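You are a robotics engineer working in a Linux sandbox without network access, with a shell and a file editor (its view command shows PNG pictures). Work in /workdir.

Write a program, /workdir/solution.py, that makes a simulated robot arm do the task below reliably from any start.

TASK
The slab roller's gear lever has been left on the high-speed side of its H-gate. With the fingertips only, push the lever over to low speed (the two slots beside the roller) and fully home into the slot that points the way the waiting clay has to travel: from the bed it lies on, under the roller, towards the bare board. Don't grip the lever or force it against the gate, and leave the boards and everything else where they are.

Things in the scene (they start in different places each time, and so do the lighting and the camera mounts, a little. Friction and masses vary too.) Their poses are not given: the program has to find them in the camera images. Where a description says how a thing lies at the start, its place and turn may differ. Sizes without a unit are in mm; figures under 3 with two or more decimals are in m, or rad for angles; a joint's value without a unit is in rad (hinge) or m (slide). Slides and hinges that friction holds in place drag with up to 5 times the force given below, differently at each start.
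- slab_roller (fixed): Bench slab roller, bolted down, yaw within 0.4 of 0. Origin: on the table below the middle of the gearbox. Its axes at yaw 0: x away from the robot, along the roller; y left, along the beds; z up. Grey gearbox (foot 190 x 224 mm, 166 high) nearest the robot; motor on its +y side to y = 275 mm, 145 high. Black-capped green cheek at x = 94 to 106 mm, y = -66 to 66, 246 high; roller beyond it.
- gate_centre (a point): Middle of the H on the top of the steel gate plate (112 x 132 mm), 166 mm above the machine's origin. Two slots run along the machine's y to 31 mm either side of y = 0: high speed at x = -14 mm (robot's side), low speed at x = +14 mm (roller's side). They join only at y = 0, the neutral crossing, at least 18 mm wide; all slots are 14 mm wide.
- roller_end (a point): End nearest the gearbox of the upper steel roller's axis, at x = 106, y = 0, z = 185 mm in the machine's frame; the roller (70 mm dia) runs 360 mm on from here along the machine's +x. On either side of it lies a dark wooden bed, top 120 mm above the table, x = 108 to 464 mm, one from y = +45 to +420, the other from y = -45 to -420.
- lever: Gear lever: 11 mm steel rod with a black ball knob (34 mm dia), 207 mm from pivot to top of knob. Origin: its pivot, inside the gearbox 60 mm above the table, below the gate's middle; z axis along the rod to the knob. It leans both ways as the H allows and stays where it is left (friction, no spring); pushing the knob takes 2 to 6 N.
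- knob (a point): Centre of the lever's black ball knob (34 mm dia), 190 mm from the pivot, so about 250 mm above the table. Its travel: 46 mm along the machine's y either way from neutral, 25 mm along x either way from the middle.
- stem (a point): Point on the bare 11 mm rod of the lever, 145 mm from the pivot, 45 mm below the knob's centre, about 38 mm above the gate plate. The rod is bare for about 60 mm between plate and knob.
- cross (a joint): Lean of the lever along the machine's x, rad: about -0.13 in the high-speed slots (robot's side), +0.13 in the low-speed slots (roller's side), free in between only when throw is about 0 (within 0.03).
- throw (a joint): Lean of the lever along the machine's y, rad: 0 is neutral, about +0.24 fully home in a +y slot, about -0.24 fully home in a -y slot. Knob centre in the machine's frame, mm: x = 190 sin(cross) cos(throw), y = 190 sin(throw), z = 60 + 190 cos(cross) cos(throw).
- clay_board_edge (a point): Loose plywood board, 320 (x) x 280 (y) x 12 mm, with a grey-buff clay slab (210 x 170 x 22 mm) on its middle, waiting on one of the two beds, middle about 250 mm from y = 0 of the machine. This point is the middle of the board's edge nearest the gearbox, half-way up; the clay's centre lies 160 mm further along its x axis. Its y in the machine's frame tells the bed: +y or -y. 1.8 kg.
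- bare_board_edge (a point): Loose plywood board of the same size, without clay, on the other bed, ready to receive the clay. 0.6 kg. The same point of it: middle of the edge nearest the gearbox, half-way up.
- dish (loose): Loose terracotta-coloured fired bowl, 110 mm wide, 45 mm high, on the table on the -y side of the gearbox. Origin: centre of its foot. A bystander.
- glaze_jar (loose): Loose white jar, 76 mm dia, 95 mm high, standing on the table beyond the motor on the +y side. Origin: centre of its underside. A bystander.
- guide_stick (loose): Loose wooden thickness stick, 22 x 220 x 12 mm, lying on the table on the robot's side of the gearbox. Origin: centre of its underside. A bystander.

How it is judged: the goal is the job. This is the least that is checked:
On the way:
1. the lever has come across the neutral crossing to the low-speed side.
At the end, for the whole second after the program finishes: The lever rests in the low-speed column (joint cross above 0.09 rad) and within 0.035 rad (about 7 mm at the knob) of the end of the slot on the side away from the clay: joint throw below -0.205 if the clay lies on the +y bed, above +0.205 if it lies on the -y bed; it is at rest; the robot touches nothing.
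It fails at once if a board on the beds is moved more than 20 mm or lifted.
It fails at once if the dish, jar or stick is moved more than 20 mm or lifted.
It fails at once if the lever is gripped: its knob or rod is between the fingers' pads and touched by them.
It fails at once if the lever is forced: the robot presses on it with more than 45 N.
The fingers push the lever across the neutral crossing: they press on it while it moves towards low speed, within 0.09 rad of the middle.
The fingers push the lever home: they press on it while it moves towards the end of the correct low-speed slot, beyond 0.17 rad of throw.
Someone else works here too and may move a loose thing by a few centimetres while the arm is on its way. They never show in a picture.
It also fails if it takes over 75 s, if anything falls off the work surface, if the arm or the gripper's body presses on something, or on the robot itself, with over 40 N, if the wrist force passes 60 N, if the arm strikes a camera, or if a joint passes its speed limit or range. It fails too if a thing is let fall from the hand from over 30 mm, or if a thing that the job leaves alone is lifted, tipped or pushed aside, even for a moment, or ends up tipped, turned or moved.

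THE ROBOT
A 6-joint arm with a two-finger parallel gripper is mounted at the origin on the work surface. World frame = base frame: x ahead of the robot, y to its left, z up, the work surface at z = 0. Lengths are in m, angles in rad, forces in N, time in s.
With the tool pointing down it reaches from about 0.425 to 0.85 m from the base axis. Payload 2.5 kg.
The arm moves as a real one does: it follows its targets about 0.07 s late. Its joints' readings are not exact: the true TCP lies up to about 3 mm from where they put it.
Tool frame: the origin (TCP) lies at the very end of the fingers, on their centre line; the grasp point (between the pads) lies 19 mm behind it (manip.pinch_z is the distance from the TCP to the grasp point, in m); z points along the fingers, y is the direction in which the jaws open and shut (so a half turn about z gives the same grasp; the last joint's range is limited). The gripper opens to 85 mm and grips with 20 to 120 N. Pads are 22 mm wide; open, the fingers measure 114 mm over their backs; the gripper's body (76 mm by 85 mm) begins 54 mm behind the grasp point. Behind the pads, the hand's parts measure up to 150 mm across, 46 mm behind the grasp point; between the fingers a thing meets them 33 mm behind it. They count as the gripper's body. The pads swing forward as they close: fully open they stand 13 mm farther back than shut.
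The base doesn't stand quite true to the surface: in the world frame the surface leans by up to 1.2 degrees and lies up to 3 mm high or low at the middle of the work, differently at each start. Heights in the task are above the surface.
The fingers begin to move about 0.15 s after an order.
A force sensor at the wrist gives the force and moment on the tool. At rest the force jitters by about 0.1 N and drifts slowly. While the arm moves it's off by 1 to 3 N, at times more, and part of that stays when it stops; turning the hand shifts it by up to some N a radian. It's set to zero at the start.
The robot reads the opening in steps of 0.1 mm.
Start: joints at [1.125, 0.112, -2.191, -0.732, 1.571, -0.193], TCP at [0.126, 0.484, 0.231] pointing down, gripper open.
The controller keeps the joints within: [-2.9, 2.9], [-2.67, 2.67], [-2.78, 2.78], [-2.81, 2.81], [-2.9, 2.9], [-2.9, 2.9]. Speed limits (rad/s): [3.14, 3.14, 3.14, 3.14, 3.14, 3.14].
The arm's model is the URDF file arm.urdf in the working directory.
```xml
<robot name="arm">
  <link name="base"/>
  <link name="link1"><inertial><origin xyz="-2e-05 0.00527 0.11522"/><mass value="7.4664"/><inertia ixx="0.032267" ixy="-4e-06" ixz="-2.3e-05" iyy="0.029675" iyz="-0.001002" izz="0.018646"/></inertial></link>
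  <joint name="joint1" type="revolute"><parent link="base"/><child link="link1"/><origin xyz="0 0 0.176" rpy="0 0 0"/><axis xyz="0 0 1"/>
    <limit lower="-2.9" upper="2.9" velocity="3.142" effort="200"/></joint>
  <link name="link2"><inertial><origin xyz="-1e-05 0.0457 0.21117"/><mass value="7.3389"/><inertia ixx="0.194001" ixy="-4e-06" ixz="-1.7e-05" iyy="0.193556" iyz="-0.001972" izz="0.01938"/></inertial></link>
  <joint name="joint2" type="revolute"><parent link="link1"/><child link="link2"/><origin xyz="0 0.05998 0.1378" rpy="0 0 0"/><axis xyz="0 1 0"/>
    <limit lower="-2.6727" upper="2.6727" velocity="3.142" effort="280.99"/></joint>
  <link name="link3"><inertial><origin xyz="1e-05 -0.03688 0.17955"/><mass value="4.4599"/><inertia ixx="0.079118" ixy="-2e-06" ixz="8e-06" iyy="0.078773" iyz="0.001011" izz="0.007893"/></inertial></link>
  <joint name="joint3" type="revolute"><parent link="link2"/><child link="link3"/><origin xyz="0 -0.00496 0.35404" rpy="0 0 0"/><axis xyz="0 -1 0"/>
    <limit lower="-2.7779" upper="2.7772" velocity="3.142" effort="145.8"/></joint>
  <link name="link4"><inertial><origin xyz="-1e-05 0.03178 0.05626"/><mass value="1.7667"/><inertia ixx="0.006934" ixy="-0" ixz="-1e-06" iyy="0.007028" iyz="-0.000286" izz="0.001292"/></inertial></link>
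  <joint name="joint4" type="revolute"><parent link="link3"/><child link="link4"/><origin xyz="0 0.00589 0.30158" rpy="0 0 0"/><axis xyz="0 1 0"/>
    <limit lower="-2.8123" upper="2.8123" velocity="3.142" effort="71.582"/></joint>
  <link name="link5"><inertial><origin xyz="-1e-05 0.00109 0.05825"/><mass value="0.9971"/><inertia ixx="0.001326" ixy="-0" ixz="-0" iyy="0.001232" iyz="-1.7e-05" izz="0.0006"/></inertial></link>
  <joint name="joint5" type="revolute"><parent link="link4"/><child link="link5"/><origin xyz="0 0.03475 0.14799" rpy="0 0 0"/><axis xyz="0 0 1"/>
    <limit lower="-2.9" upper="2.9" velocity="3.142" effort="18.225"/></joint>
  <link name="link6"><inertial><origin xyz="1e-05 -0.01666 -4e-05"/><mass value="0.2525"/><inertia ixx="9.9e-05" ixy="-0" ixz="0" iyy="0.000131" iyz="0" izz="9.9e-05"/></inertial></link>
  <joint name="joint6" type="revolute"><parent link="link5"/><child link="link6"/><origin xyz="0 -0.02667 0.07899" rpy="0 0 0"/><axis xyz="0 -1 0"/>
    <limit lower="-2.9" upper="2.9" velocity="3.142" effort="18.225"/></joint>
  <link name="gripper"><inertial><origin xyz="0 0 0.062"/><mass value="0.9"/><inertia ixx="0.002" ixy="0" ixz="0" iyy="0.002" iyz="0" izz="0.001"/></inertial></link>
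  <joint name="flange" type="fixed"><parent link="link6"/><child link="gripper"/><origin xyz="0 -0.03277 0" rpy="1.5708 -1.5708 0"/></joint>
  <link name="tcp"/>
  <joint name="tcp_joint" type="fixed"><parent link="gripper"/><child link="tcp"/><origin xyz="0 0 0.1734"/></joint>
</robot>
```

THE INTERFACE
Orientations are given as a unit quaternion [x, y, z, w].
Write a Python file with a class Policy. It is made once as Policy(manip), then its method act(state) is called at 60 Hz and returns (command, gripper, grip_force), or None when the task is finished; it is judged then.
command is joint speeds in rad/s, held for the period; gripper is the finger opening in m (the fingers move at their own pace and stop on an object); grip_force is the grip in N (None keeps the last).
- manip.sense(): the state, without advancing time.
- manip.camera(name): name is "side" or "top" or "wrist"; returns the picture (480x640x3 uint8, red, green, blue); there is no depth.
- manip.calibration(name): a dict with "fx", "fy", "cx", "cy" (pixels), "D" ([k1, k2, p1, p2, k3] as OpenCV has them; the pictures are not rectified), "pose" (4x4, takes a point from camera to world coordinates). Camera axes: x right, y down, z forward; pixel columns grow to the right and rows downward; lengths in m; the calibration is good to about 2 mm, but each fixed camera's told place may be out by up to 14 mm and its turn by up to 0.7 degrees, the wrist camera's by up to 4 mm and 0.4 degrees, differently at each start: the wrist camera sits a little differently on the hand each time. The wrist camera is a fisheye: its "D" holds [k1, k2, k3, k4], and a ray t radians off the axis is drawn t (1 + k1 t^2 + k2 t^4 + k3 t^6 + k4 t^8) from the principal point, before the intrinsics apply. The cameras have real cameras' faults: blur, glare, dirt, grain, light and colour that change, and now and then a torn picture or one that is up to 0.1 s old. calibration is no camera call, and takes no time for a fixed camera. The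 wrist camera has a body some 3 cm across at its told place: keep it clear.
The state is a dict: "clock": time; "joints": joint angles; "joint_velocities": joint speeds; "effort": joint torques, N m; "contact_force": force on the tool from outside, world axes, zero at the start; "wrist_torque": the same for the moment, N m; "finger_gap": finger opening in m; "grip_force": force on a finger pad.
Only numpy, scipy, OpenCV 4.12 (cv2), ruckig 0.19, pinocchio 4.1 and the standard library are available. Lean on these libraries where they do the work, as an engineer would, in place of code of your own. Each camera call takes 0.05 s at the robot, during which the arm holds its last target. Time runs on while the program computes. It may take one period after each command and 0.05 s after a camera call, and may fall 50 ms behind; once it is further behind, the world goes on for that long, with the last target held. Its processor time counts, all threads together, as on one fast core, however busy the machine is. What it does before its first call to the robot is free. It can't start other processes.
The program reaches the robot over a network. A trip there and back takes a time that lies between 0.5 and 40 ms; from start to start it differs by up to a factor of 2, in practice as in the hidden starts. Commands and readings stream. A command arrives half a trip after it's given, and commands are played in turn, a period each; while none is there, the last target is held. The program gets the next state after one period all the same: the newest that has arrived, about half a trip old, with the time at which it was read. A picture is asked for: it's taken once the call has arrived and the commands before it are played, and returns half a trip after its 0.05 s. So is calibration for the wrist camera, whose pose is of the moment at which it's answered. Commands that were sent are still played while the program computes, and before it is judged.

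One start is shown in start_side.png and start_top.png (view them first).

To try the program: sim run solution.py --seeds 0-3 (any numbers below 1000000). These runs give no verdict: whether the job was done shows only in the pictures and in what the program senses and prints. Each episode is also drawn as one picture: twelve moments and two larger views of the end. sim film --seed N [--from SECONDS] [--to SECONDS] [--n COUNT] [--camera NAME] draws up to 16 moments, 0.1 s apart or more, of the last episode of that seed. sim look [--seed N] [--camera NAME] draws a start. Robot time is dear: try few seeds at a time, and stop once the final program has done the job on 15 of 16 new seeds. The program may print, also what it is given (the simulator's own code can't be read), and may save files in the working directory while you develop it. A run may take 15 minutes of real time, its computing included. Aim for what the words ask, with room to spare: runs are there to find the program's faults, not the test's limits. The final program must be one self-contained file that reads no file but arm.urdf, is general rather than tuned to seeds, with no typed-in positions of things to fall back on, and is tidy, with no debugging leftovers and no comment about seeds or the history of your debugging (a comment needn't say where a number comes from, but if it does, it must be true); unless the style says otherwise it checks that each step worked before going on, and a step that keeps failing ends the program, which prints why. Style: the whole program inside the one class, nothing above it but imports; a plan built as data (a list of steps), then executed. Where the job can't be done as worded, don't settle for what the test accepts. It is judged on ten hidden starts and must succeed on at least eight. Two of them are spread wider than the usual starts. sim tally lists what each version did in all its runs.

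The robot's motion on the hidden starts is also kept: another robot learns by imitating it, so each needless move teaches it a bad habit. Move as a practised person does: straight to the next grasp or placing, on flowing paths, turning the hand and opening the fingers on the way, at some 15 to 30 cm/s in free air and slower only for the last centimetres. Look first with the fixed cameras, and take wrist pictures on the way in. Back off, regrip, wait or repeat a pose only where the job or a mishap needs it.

View /workdir/start_side.png

View /workdir/start_top.png

```bash
cd /workdir; ls -la; sim --help; sim run --help; sim look --help; sim film --help; nproc; diff <(cat arm.urdf) /dev/null | head -5
```

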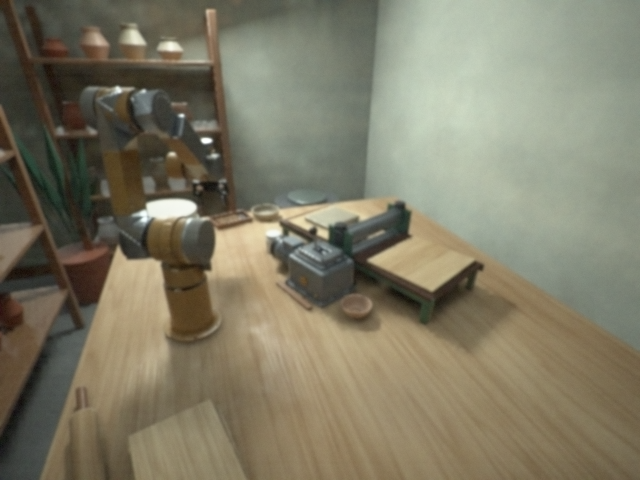

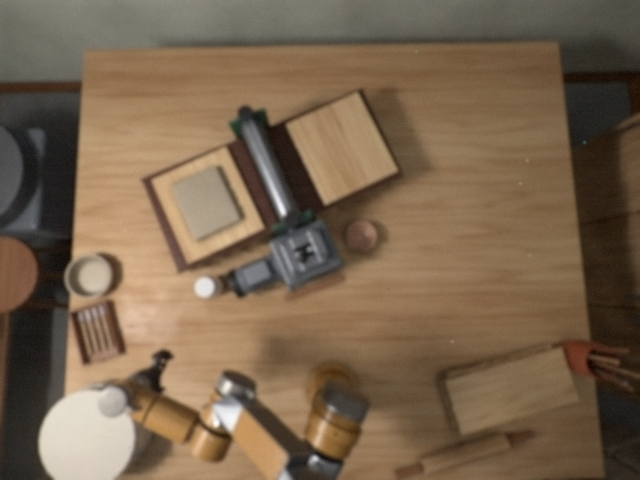

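```text
total 768
drwxr-xr-x  3 agent agent   4096 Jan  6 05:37 .
drwxr-xr-x 23 root  root    4096 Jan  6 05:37 ..
-rw-r--r--  1 agent agent   3065 Jan  1  1970 arm.urdf
drwxr-xr-x  2 agent agent   4096 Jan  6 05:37 pics
-rw-r--r--  1 agent agent 357584 Jan  1  1970 start_side.png
-rw-r--r--  1 agent agent 408839 Jan  1  1970 start_top.png
usage: sim [-h] {run,look,film,tally} ...

positional arguments:
  {run,look,film,tally}

options:
  -h, --help            show this help message and exit
usage: sim run [-h] [--seeds SEEDS] [--film] program

positional arguments:
  program

options:
  -h, --help     show this help message and exit
  --seeds SEEDS
  --film
usage: sim look [-h] [--seed SEED] [--camera CAMERA]

options:
  -h, --help       show this help message and exit
  --seed SEED
  --camera CAMERA
usage: sim film [-h] [--seed SEED] [--from START] [--to STOP] [--n N]
                [--camera CAMERA]

options:
  -h, --help       show this help message and exit
  --seed SEED
  --from START
  --to STOP
  --n N
  --camera CAMERA
4
1,25d0
< <robot name="arm">
<   <link name="base"/>
<   <link name="link1"><inertial><origin xyz="-2e-05 0.00527 0.11522"/><mass value="7.4664"/><inertia ixx="0.032267" ixy="-4e-06" ixz="-2.3e-05" iyy="0.029675" iyz="-0.001002" izz="0.018646"/></inertial></link>
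<   <joint name="joint1" type="revolute"><parent link="base"/><child link="link1"/><origin xyz="0 0 0.176" rpy="0 0 0"/><axis xyz="0 0 1"/>
```

```bash
cd /workdir; mkdir -p data; cat > probe.py <<'E'
import numpy as np, cv2, pickle, time
class Policy:
    def __init__(s, manip):
        s.m=manip
    def act(s, st):
        d={'st':st}
        for n in ('top','side','wrist'):
            d[n]=s.m.camera(n); d[n+'_cal']=s.m.calibration(n)
        np.set_printoptions(precision=4,suppress=True)
        print(st, [a for a in dir(s.m) if not a.startswith('_')], s.m.pinch_z)
        for n in ('top','side','wrist'): print(n,d[n+'_cal'])
        f='data/p_%d.pkl'%(time.time()*1000); print(f)
        pickle.dump(d,open(f,'wb'))
        return None
E
sim run probe.py --seeds 0-1; ls data pics; sim look --seed 2 --camera top; sim tally
```

```text
seed 0: ran (1.61 s)
  peaks (forces smoothed over 0.04 s; joint_speed as a share of its limit): {'wrist_N': 0.03, 'joint_speed': 0.0}
  printed:
    {'clock': 0.0, 'joints': array([ 1.1245,  0.1115, -2.198 , -0.7272,  1.5708, -0.1925]), 'joint_velocities': array([ 0.0015, -0.0012, -0.0024, -0.0011, -0.0025, -0.0003]), 'effort': array([  0.0302, -30.7115,  19.5385,  -5.8292,  -0.0228,   0.023 ]), 'contact_force': array([0., 0., 0.]), 'wrist_torque': array([-0.    , -0.0006,  0.0004]), 'grip_force': 0.0, 'finger_gap': 0.085375} ['PlanningError', 'calibration', 'camera', 'pinch_z', 'sense'] 0.0187
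    top {'fx': 349.5733333333333, 'fy': 349.5733333333333, 'cx': 319.68666666666667, 'cy': 246.67333333333332, 'D': array([0., 0., 0., 0., 0.]), 'pose': array([[-0.013 , -0.9939,  0.1095,  0.3791],
           [-0.9999,  0.014 ,  0.0082,  0.0154],
           [-0.0097, -0.1094, -0.9939,  1.2993],
           [ 0.    ,  0.    ,  0.    ,  1.    ]])}
    side {'fx': 350.32, 'fy': 350.32, 'cx': 325.26, 'cy': 249.58, 'D': array([0., 0., 0., 0., 0.]), 'pose': array([[ 0.9255, -0.1811,  0.3325,  0.0753],
           [-0.3786, -0.4353,  0.8168, -1.0147],
           [-0.0032, -0.8819, -0.4714,  0.7588],
           [ 0.    ,  0.    ,  0.    ,  1.    ]])}
    wrist {'fx': 247.98000000000002, 'fy': 248.108, 'cx': 318.444, 'cy': 239.408, 'D': array([-0.0232,  0.0014, -0.0012, -0.0002]), 'pose': array([[ 0.9679, -0.238 , -0.0811,  0.1277],
           [-0.2514, -0.9187, -0.3047,  0.5605],
           [-0.002 ,  0.3153, -0.949 ,  0.3686],
           [ 0.    ,  0.    ,  0.    ,  1.    ]])}
    data/p_1799214949881.pkl
seed 1: ran (1.61 s)
  peaks (forces smoothed over 0.04 s; joint_speed as a share of its limit): {'wrist_N': 0.03, 'joint_speed': 0.0}
  printed:
    {'clock': 0.0, 'joints': array([ 1.1246,  0.1115, -2.1981, -0.7272,  1.5709, -0.1925]), 'joint_velocities': array([-0.0004,  0.0001, -0.0016, -0.0003,  0.0034,  0.0025]), 'effort': array([ -0.4152, -30.2372,  19.7506,  -5.8423,   0.0347,   0.0536]), 'contact_force': array([0., 0., 0.]), 'wrist_torque': array([0.0072, 0.0048, 0.0027]), 'grip_force': 0.0, 'finger_gap': 0.085375} ['PlanningError', 'calibration', 'camera', 'pinch_z', 'sense'] 0.0187
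    top {'fx': 349.5733333333333, 'fy': 349.5733333333333, 'cx': 319.68666666666667, 'cy': 246.67333333333332, 'D': array([0., 0., 0., 0., 0.]), 'pose': array([[-0.0199, -0.9944,  0.1034,  0.373 ],
           [-0.9998,  0.0205,  0.0048,  0.0449],
           [-0.0069, -0.1033, -0.9946,  1.3135],
           [ 0.    ,  0.    ,  0.    ,  1.    ]])}
    side {'fx': 350.32, 'fy': 350.32, 'cx': 325.26, 'cy': 249.58, 'D': array([0., 0., 0., 0., 0.]), 'pose': array([[ 0.9167, -0.2318,  0.3254,  0.0879],
           [-0.3974, -0.4451,  0.8025, -0.9918],
           [-0.0412, -0.8649, -0.5002,  0.7908],
           [ 0.    ,  0.    ,  0.    ,  1.    ]])}
    wrist {'fx': 247.98000000000002, 'fy': 248.108, 'cx': 318.444, 'cy': 239.408, 'D': array([-0.0232,  0.0014, -0.0012, -0.0002]), 'pose': array([[ 0.9679, -0.2378, -0.0811,  0.1276],
           [-0.2513, -0.9187, -0.3047,  0.5605],
           [-0.002 ,  0.3153, -0.949 ,  0.3686],
           [ 0.    ,  0.    ,  0.    ,  1.    ]])}
    data/p_1799214950057.pkl
2 run
data:
p_1799214949881.pkl
p_1799214950057.pkl

pics:
picture: /workdir/pics/look_1.png
version 1, probe.py: 2 runs, on seeds 0-1; peak wrist force 0 N, highest fall 0 mm, largest shift of a thing to be left alone 0 mm
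The program as it stands hasn't run.
```

```bash
cd /workdir; sim run probe.py --seeds 2-13 | grep -E "seed|data/" > probe.log; cat probe.log | paste - - ; python3 - <<'E'
import re,os
L=open('probe.log').read()
os.rename('data/p_1799214949881.pkl','data/s0.pkl');os.rename('data/p_1799214950057.pkl','data/s1.pkl')
for s,f in re.findall(r'seed (\d+):.*\n\s*(data/\S+)',L): os.rename(f,f'data/s{s}.pkl')
import pickle,cv2,numpy as np
T=[];S=[]
for i in range(12):
    d=pickle.load(open(f'data/s{i}.pkl','rb'))
    T.append(cv2.resize(d['top'][40:360,110:530],None,fx=1.15,fy=1.15,interpolation=cv2.INTER_CUBIC))
    S.append(cv2.resize(d['side'][150:370,230:520],None,fx=1.6,fy=1.6,interpolation=cv2.INTER_CUBIC))
for n,A in (('T',T),('S',S)):
    cv2.imwrite(f'pics/{n}.png',np.vstack([np.hstack(A[i:i+4]) for i in (0,4,8)])[...,::-1])
cv2.imwrite('pics/w.png',d['wrist'][...,::-1])
E
```

View /workdir/pics/T.png

View /workdir/pics/S.png

View /workdir/pics/w.png

```text
seed 2: ran (1.59 s)	    data/p_1799215643371.pkl
seed 3: ran (1.61 s)	    data/p_1799215643430.pkl
seed 4: ran (1.58 s)	    data/p_1799215644372.pkl
seed 5: ran (1.61 s)	    data/p_1799215643477.pkl
seed 6: ran (1.61 s)	    data/p_1799215648422.pkl
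seed 7: ran (1.61 s)	    data/p_1799215648555.pkl
seed 8: ran (1.56 s)	    data/p_1799215648453.pkl
seed 9: ran (1.57 s)	    data/p_1799215649635.pkl
seed 10: ran (1.58 s)	    data/p_1799215652760.pkl
seed 11: ran (1.61 s)	    data/p_1799215652781.pkl
seed 12: ran (1.61 s)	    data/p_1799215653113.pkl
seed 13: ran (1.58 s)	    data/p_1799215653945.pkl
```

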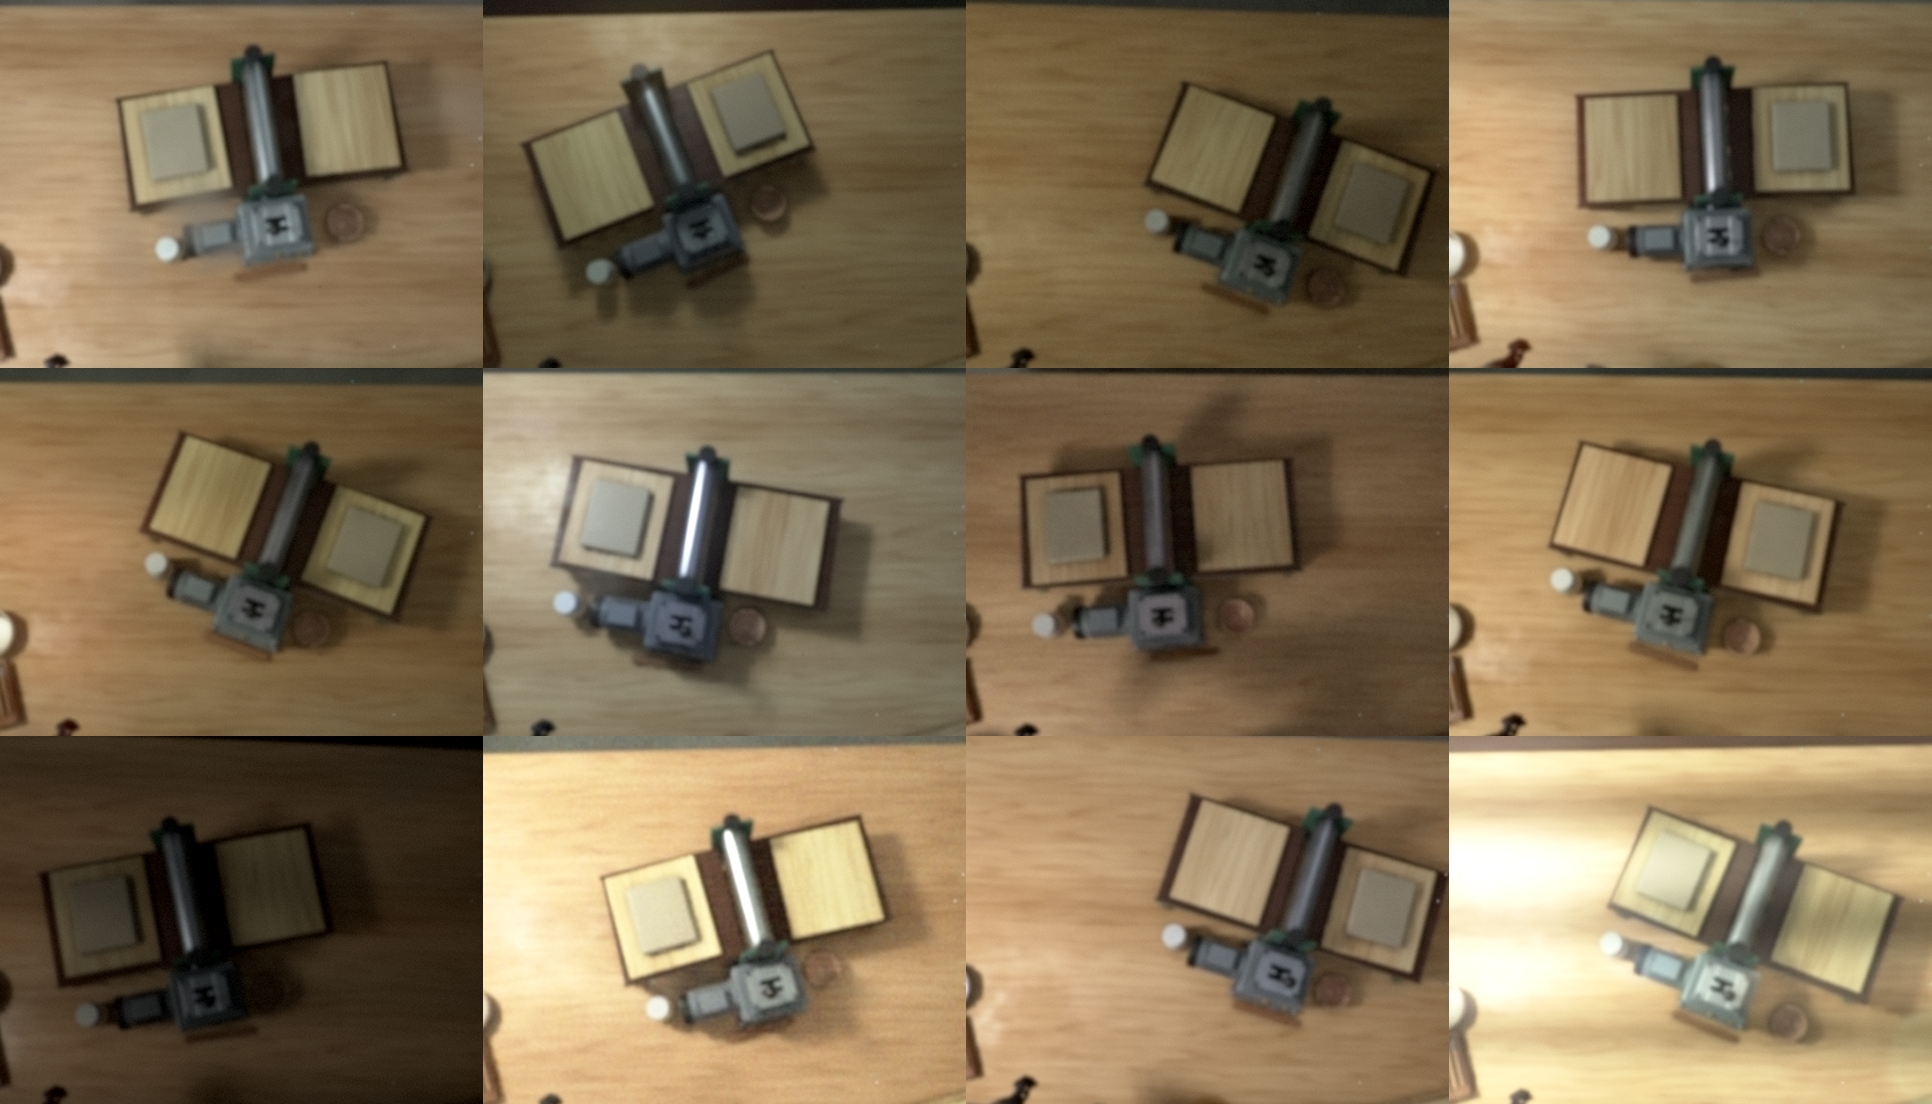

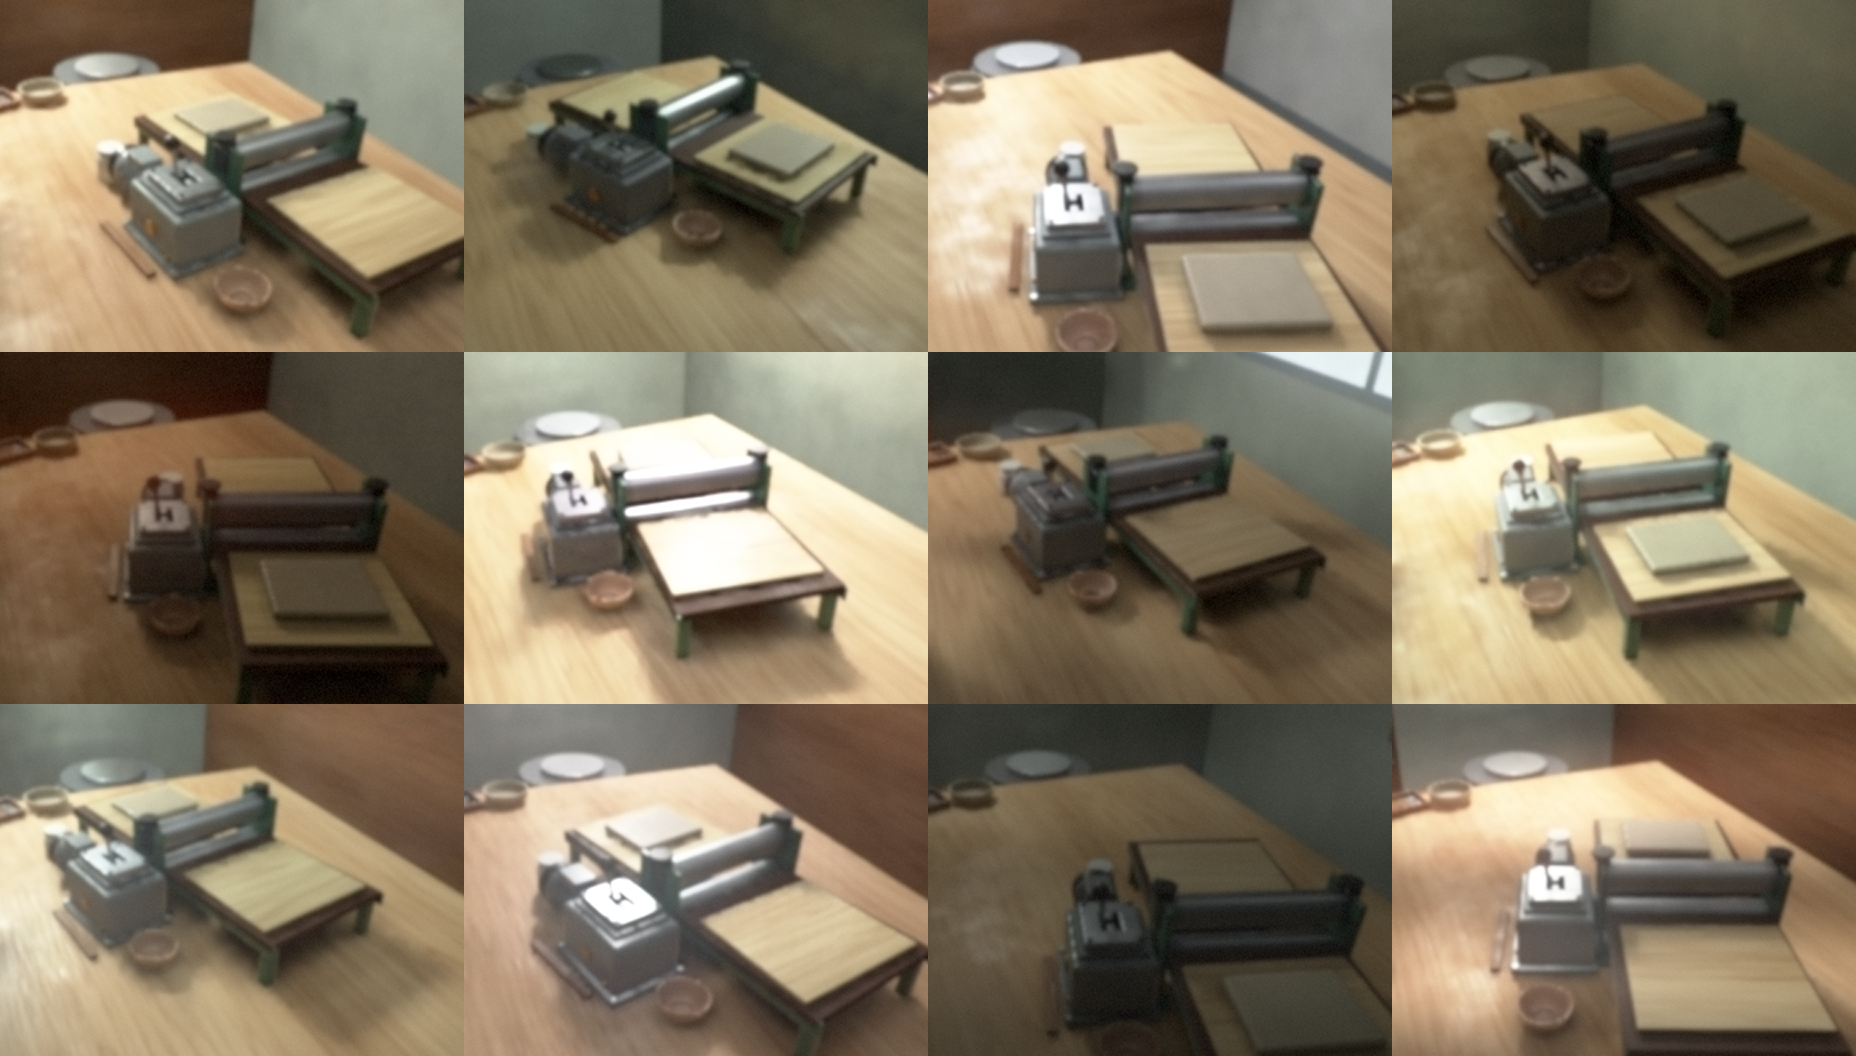

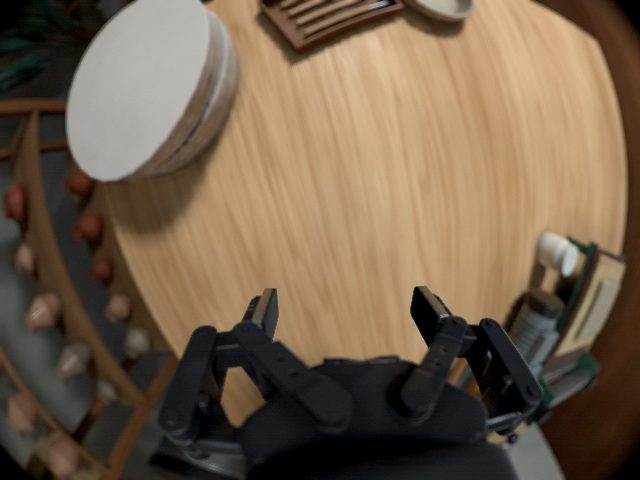

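```bash
cd /workdir; cat > top.py <<'E'
import numpy as np, cv2, pickle, time
def project(cal, P):
    T=cal['pose']; c=(P-T[:3,3])@T[:3,:3]
    return c[...,:2]/c[...,2:]*[cal['fx'],cal['fy']]+[cal['cx'],cal['cy']]
def sample(img,cal,P):
    return cv2.remap(img,project(cal,P).astype(np.float32),None,cv2.INTER_LINEAR,borderMode=cv2.BORDER_REPLICATE)
def grid(xs,ys,z):
    X,Y=np.meshgrid(xs,ys,indexing='ij'); return np.dstack([X,Y,np.full_like(X,z)])
def Rz(a): return np.array([[np.cos(a),-np.sin(a),0],[np.sin(a),np.cos(a),0],[0,0,1]])
def locate(img,cal):
    L=np.log(img.astype(np.float32)+6); F=np.dstack([L.mean(2),L[...,0]-L[...,2]])
    c=0.006
    G=grid(np.arange(0.15,1.45,c),np.arange(-0.95,0.95,c),0.14)
    V=sample(F,cal,G)
    hp=lambda A,s: cv2.GaussianBlur(A,(0,0),0.8)-cv2.GaussianBlur(A,(0,0),s)
    V=[hp(V[...,0],4),hp(V[...,1],10)]
    P=grid(np.arange(-35,95)*c,np.arange(-95,96)*c,0)
    parts=[((.108,.464,-.42,.42),(-1,0)),((.126,.446,.11,.39),(.2,0)),((.126,.446,-.39,-.11),(.2,0)),
      ((.106,.5,-.035,.035),(-.4,-1)),((-.095,.106,-.112,.112),(-.5,-1)),((-.05,.05,.112,.275),(-.5,-1))]
    T=np.zeros(P.shape[:2]+(2,),np.float32)
    for (a,b,cc,d),v in parts: T[(P[...,0]>=a)&(P[...,0]<=b)&(P[...,1]>=cc)&(P[...,1]<=d)]=v
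    T=np.dstack([hp(T[...,0],4),hp(T[...,1],10)])
    def tr(yaw):
        M=cv2.getRotationMatrix2D((95,35),np.degrees(yaw),1)
        W=cv2.warpAffine(T,M,T.shape[1::-1])
        S=sum(cv2.matchTemplate(V[k],W[...,k],cv2.TM_CCOEFF_NORMED) for k in (0,1))/2
        _,s,_,(j,i)=cv2.minMaxLoc(S)
        return s,yaw,G[i+35,j+95,:2]
    b=max(map(tr,np.arange(-.64,.65,.08)))
    for d in (.04,.02,.01): b=max(b,tr(b[1]-d),tr(b[1]+d))
    s,yaw,xy=b
    o=np.r_[xy,0]; ev=[]
    for side in (1,-1):
        g=grid(np.arange(-.15,.151,.005),np.arange(-.13,.131,.005),0)
        A=sample(F,cal,(g+[.286,.25*side,.14])@Rz(yaw).T+o)
        inner=(abs(g[...,0])<.07)&(abs(g[...,1])<.05); rim=(abs(g[...,0])>.12)|(abs(g[...,1])>.1)
        ev.append(np.median(A[rim],0)-np.median(A[inner],0))
    return s,yaw,xy,np.array(ev)
if __name__=='__main__':
    cv2.setNumThreads(1); O=[]
    for i in range(14):
        d=pickle.load(open(f'data/s{i}.pkl','rb')); t=time.time()
        s,yaw,xy,ev=locate(d['top'],d['top_cal']); print(i,round(s,2),round(yaw,2),xy.round(3),ev.round(2).tolist(),round(time.time()-t,2))
        im=cv2.resize(d['top'],None,fx=2,fy=2)
        for (a,b,c,e,z) in ((.108,.464,-.42,.42,.12),(-.056,.056,-.066,.066,.166)):
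            P=np.array([[a,c,z],[a,e,z],[b,e,z],[b,c,z]])@Rz(yaw).T+np.r_[xy,0]
            cv2.polylines(im,[(project(d['top_cal'],P)*2+1).astype(np.int32)],True,(255,0,0))
        O.append(cv2.resize(im[80:720,220:1060],None,fx=.57,fy=.57,interpolation=cv2.INTER_AREA))
    cv2.imwrite('pics/T.png',np.vstack([np.hstack(O[i:i+4]) for i in (0,4,8)])[...,::-1])
E
python3 top.py
```

View /workdir/pics/T.png

```text
0 0.63 0.13 [ 0.54  -0.074] [[0.05999999865889549, 0.15000000596046448], [-0.11999999731779099, 0.019999999552965164]] 0.12
1 0.56 0.36 [0.516 0.112] [[-0.05999999865889549, 0.009999999776482582], [0.05000000074505806, 0.1899999976158142]] 0.11
2 0.62 -0.35 [ 0.438 -0.128] [[-0.09000000357627869, 0.03999999910593033], [-0.03999999910593033, 0.2199999988079071]] 0.11
3 0.64 0.07 [ 0.486 -0.044] [[-0.019999999552965164, 0.019999999552965164], [-0.05000000074505806, 0.1899999976158142]] 0.1
4 0.59 -0.33 [0.486 0.01 ] [[0.019999999552965164, -0.019999999552965164], [-0.05999999865889549, 0.20000000298023224]] 0.11
5 0.48 -0.19 [0.432 0.16 ] [[0.029999999329447746, 0.15000000596046448], [-0.009999999776482582, -0.009999999776482582]] 0.11
6 0.6 0.09 [0.474 0.148] [[-0.029999999329447746, 0.20999999344348907], [-0.07000000029802322, 0.03999999910593033]] 0.11
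7 0.66 -0.2 [0.468 0.1  ] [[0.07999999821186066, -0.05999999865889549], [0.05000000074505806, 0.20000000298023224]] 0.11
8 0.54 0.22 [0.432 0.118] [[-0.10999999940395355, 0.20000000298023224], [-0.019999999552965164, 0.019999999552965164]] 0.11
9 0.63 0.21 [ 0.468 -0.092] [[0.05000000074505806, 0.10000000149011612], [-0.05000000074505806, 0.05000000074505806]] 0.11
10 0.54 -0.3 [ 0.474 -0.188] [[-0.05000000074505806, 0.029999999329447746], [-0.10000000149011612, 0.20000000298023224]] 0.11
11 0.61 -0.36 [ 0.444 -0.038] [[-0.10000000149011612, 0.14000000059604645], [0.12999999523162842, -0.05000000074505806]] 0.11
12 0.49 -0.25 [0.45  0.238] [[-0.05000000074505806, 0.05000000074505806], [0.029999999329447746, 0.1899999976158142]] 0.11
13 0.55 -0.12 [ 0.51  -0.008] [[-0.03999999910593033, 0.019999999552965164], [-0.05000000074505806, 0.20999999344348907]] 0.13
```

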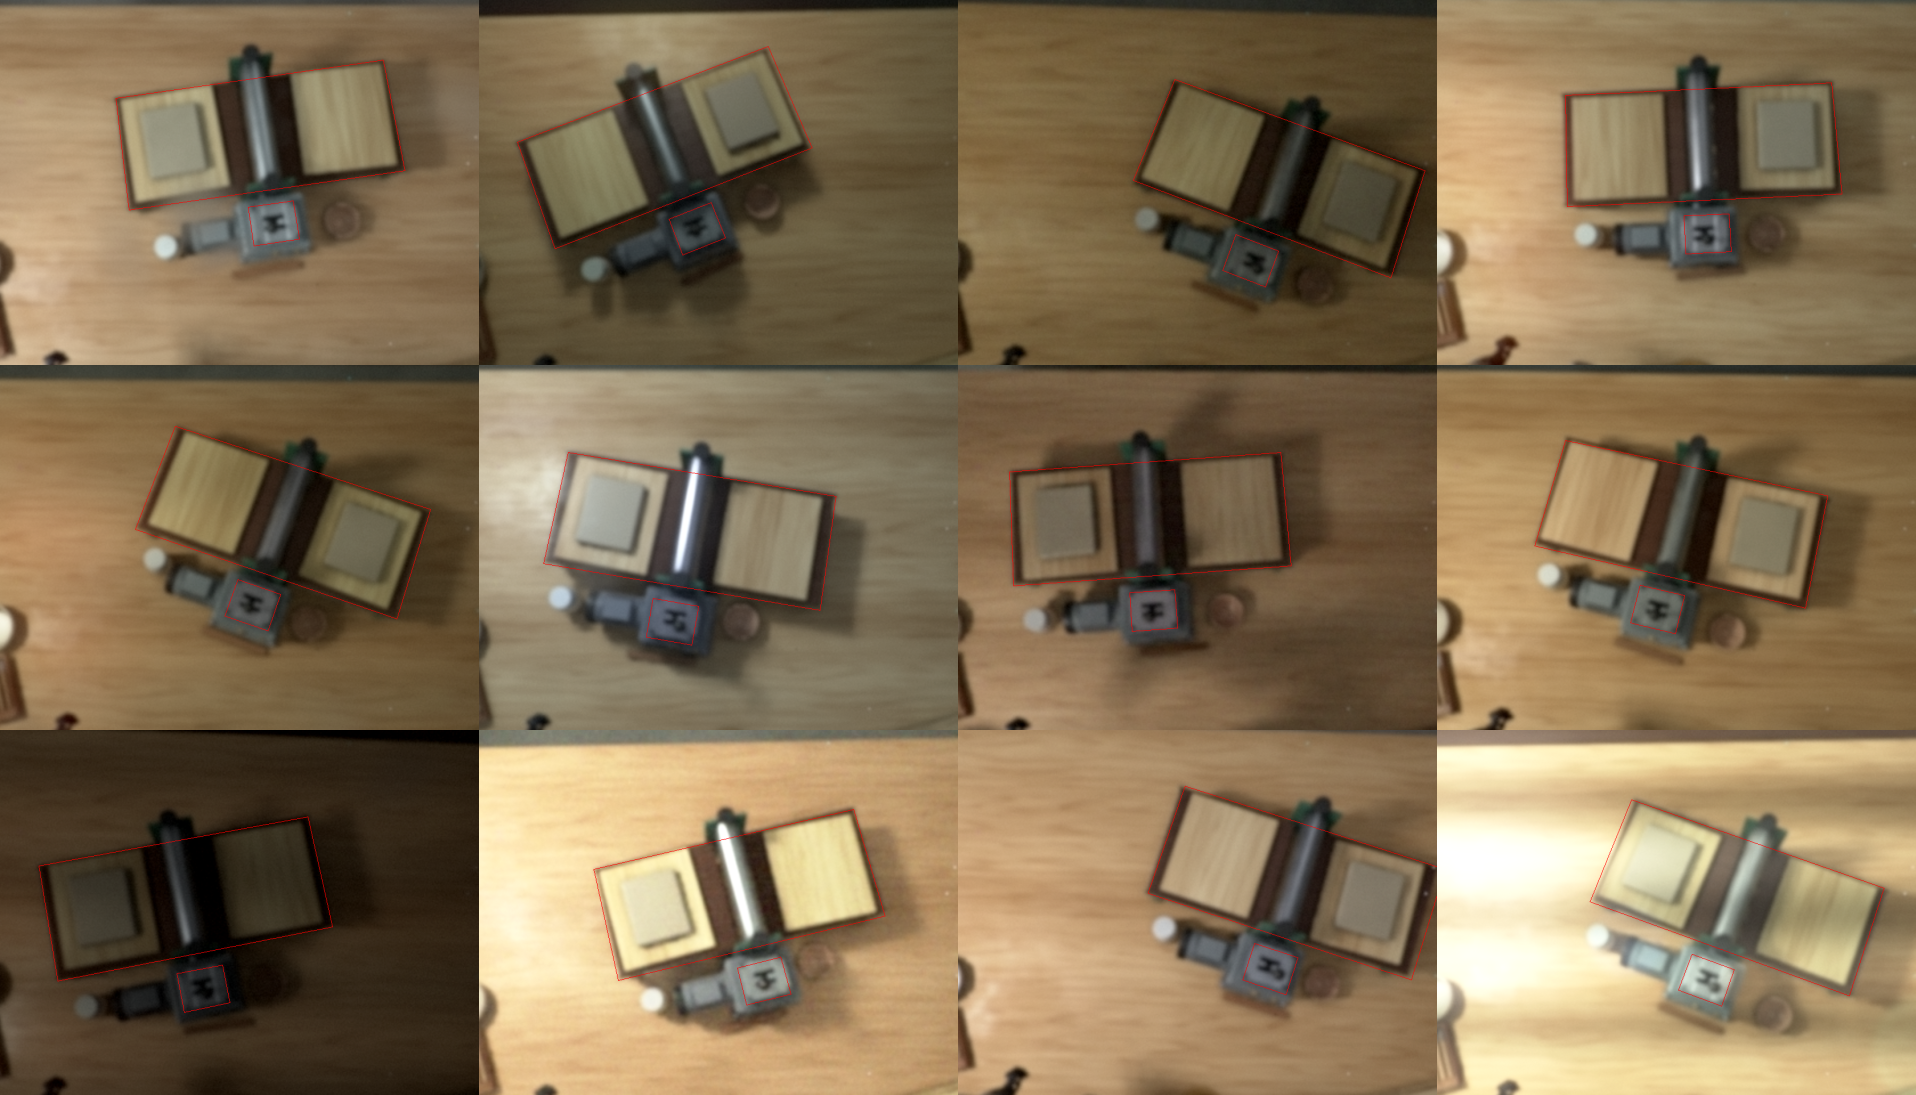

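```bash
cd /workdir; { sed -n '1,/^if __name__/p' top.py | sed '$d'; cat <<'E'
import pinocchio as pin
class Policy:
    def __init__(s, manip):
        s.m=manip; s.model=pin.buildModelFromUrdf('arm.urdf'); s.data=s.model.createData(); s.f=s.model.getFrameId('tcp'); s.g=s.run(); s.q=None
    def fk(s,q):
        pin.framesForwardKinematics(s.model,s.data,q); return s.data.oMf[s.f].copy()
    def ik(s,p,R):
        q=s.q.copy()
        for _ in range(3):
            M=s.fk(q); e=np.r_[p-M.translation,pin.log3(R@M.rotation.T)]
            q+=np.linalg.solve(pin.computeFrameJacobian(s.model,s.data,q,s.f,pin.LOCAL_WORLD_ALIGNED),e)
        return q
    def go(s,p,R,T):
        M=s.fk(s.q); w=pin.log3(R@M.rotation.T); n=int(T*60)
        for i in range(1,n+20):
            u=min(i/n,1); u=u**3*(10-15*u+6*u*u)
            q=s.ik(M.translation+(p-M.translation)*u,pin.exp3(w*u)@M.rotation); v=(q-s.q)*60; s.q=q; yield v
    def run(s):
        top=s.m.camera('top'); cal=s.m.calibration('top')
        sc,yaw,xy,ev=locate(top,cal); o=np.r_[xy,0]; M=s.fk(s.q); print(M)
        c=s.m.calibration('wrist'); print(np.linalg.inv(M.homogeneous)@c['pose'])
        a=np.arctan2(M.rotation[1,0],M.rotation[0,0]); sg=1 if a>0 else -1
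        R=Rz(yaw)@np.diag([sg,-sg,-1.]); D={'o':o,'yaw':yaw,'v':[],'log':s.log}
        yield from s.go(M.translation+[.05,0,.11],M.rotation,.8)
        for p,T in (((-.03,.08,.33),1.8),((-.03,0,.31),.6),((-.09,0,.30),.5),((-.09,0,.24),.5)):
            yield from s.go(Rz(yaw)@p+o,R,T)
            D['v'].append((s.m.camera('wrist'),s.m.calibration('wrist'),s.st)); print((s.fk(s.q).translation-s.fk(s.st['joints']).translation).round(4), s.st['contact_force'].round(2))
        f='data/w_%d_%d.pkl'%(xy[0]*1000,xy[1]*1000); print(f); pickle.dump(D,open(f,'wb'))
    def act(s,st):
        s.st=st
        if s.q is None: s.q=st['joints'].copy(); s.log=[]
        v=next(s.g,None); s.log.append((st,s.q))
        return None if v is None else (v,0.,40)
E
} > probe2.py; sim run probe2.py --seeds 0-3; python3 - <<'E'
import pickle,glob,cv2,numpy as np
R=[np.hstack([v[0][100:440,100:560] for v in pickle.load(open(f,'rb'))['v']]) for f in sorted(glob.glob('data/w_*'))]
cv2.imwrite('pics/w.png',np.vstack(R)[...,::-1])
E
```

View /workdir/pics/w.png

```text
seed 0: ran (7.87 s, 0.12 s of it while the program computed)
  peaks (forces smoothed over 0.04 s; joint_speed as a share of its limit): {'wrist_N': 1.77, 'joint_speed': 0.47}
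  printed:
      R =
       0.251049    0.967962 -0.00499073
       0.967909   -0.251089  -0.0103461
     -0.0112677  -0.0022332   -0.999934
      p = 0.123764 0.480283 0.227143
    
    [[-3.33315607e-04 -9.52488525e-01 -3.04574290e-01  7.69832499e-02]
     [ 9.99999911e-01 -3.96051896e-04  1.44199001e-04 -1.66555250e-02]
     [-2.57975119e-04 -3.04574215e-01  9.52488573e-01 -1.42307983e-01]
     [ 0.00000000e+00  0.00000000e+00  0.00000000e+00  1.00000000e+00]]
    [-0.0031  0.0005 -0.0049] [ 2.3  -2.46 -0.  ]
    [-0.0035  0.0013 -0.0042] [ 2.7  -2.78  0.12]
    [-0.0036  0.001  -0.0051] [ 2.66 -2.56 -0.08]
    [-0.0039  0.0017 -0.0043] [ 2.68 -2.76  0.31]
    data/w_540_-73.pkl
seed 1: ran (7.85 s, 0.1 s of it while the program computed)
  peaks (forces smoothed over 0.04 s; joint_speed as a share of its limit): {'wrist_N': 1.9, 'joint_speed': 0.31}
  printed:
      R =
       0.250938     0.96799 -0.00505484
       0.967937   -0.250979  -0.0104122
     -0.0113476 -0.00227994   -0.999933
      p = 0.123676 0.480273 0.227105
    
    [[-3.16172718e-04 -9.52493996e-01 -3.04557198e-01  7.69862056e-02]
     [ 9.99999916e-01 -3.81119399e-04  1.53801155e-04 -1.66540676e-02]
     [-2.62567333e-04 -3.04557124e-01  9.52494036e-01 -1.42321840e-01]
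     [ 0.00000000e+00  0.00000000e+00  0.00000000e+00  1.00000000e+00]]
    [-0.0032 -0.0005 -0.0048] [-2.27  0.08  0.07]
    [-0.0038  0.0001 -0.0045] [-2.12 -0.24  0.17]
    [-0.0034 -0.0001 -0.0045] [-2.15 -0.38 -0.04]
    [-0.0046  0.0002 -0.0046] [-2.14 -0.21  0.63]
    data/w_516_112.pkl
seed 2: ran (7.8 s, 0.12 s of it while the program computed)
  peaks (forces smoothed over 0.04 s; joint_speed as a share of its limit): {'wrist_N': 1.8, 'joint_speed': 0.53}
  printed:
      R =
        0.251107     0.967957  -0.00202447
        0.967949    -0.251113  -0.00417569
     -0.00455026 -0.000911037    -0.999989
      p = 0.125067 0.482995 0.230229
    
    [[-3.26262773e-04 -9.52516978e-01 -3.04485303e-01  7.70001164e-02]
     [ 9.99999910e-01 -3.92816157e-04  1.57318972e-04 -1.66389562e-02]
     [-2.69455738e-04 -3.04485224e-01  9.52517021e-01 -1.42363913e-01]
     [ 0.00000000e+00  0.00000000e+00  0.00000000e+00  1.00000000e+00]]
    [-0.0008  0.0002 -0.0013] [-1.17 -0.46  0.06]
    [-0.0012  0.0006 -0.0013] [-0.82  0.09  0.32]
    [-0.0009  0.0003 -0.0009] [-1.42 -0.25  0.18]
    [-0.0011  0.0007 -0.0012] [-1.05 -0.58 -0.03]
    data/w_438_-127.pkl
seed 3: ran (7.87 s, 0.12 s of it while the program computed)
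  peaks (forces smoothed over 0.04 s; joint_speed as a share of its limit): {'wrist_N': 1.8, 'joint_speed': 0.44}
  printed:
      R =
       0.251209     0.96792 -0.00494898
       0.967867   -0.251248  -0.0103666
     -0.0112774 -0.00218578   -0.999934
      p = 0.123844 0.480261 0.227141
    
    [[-3.26447264e-04 -9.52493861e-01 -3.04557610e-01  7.69859318e-02]
     [ 9.99999909e-01 -3.95103603e-04  1.63799951e-04 -1.66471073e-02]
     [-2.76350257e-04 -3.04557528e-01  9.52493903e-01 -1.42320235e-01]
     [ 0.00000000e+00  0.00000000e+00  0.00000000e+00  1.00000000e+00]]
    [-0.003   0.0003 -0.0048] [-0.2  -0.95 -0.47]
    [-0.0036  0.0011 -0.0045] [-0.33 -0.85 -0.28]
    [-0.0032  0.0008 -0.0045] [ 0.14 -0.92 -0.44]
    [-0.004   0.0015 -0.0045] [ 0.27 -0.79 -0.05]
    data/w_486_-43.pkl
seed 0 drawn, picture: /workdir/pics/film_18_0.png
seed 1 drawn, picture: /workdir/pics/film_18_1.png
seed 2 drawn, picture: /workdir/pics/film_18_2.png
seed 3 drawn, picture: /workdir/pics/film_18_3.png
4 run
```

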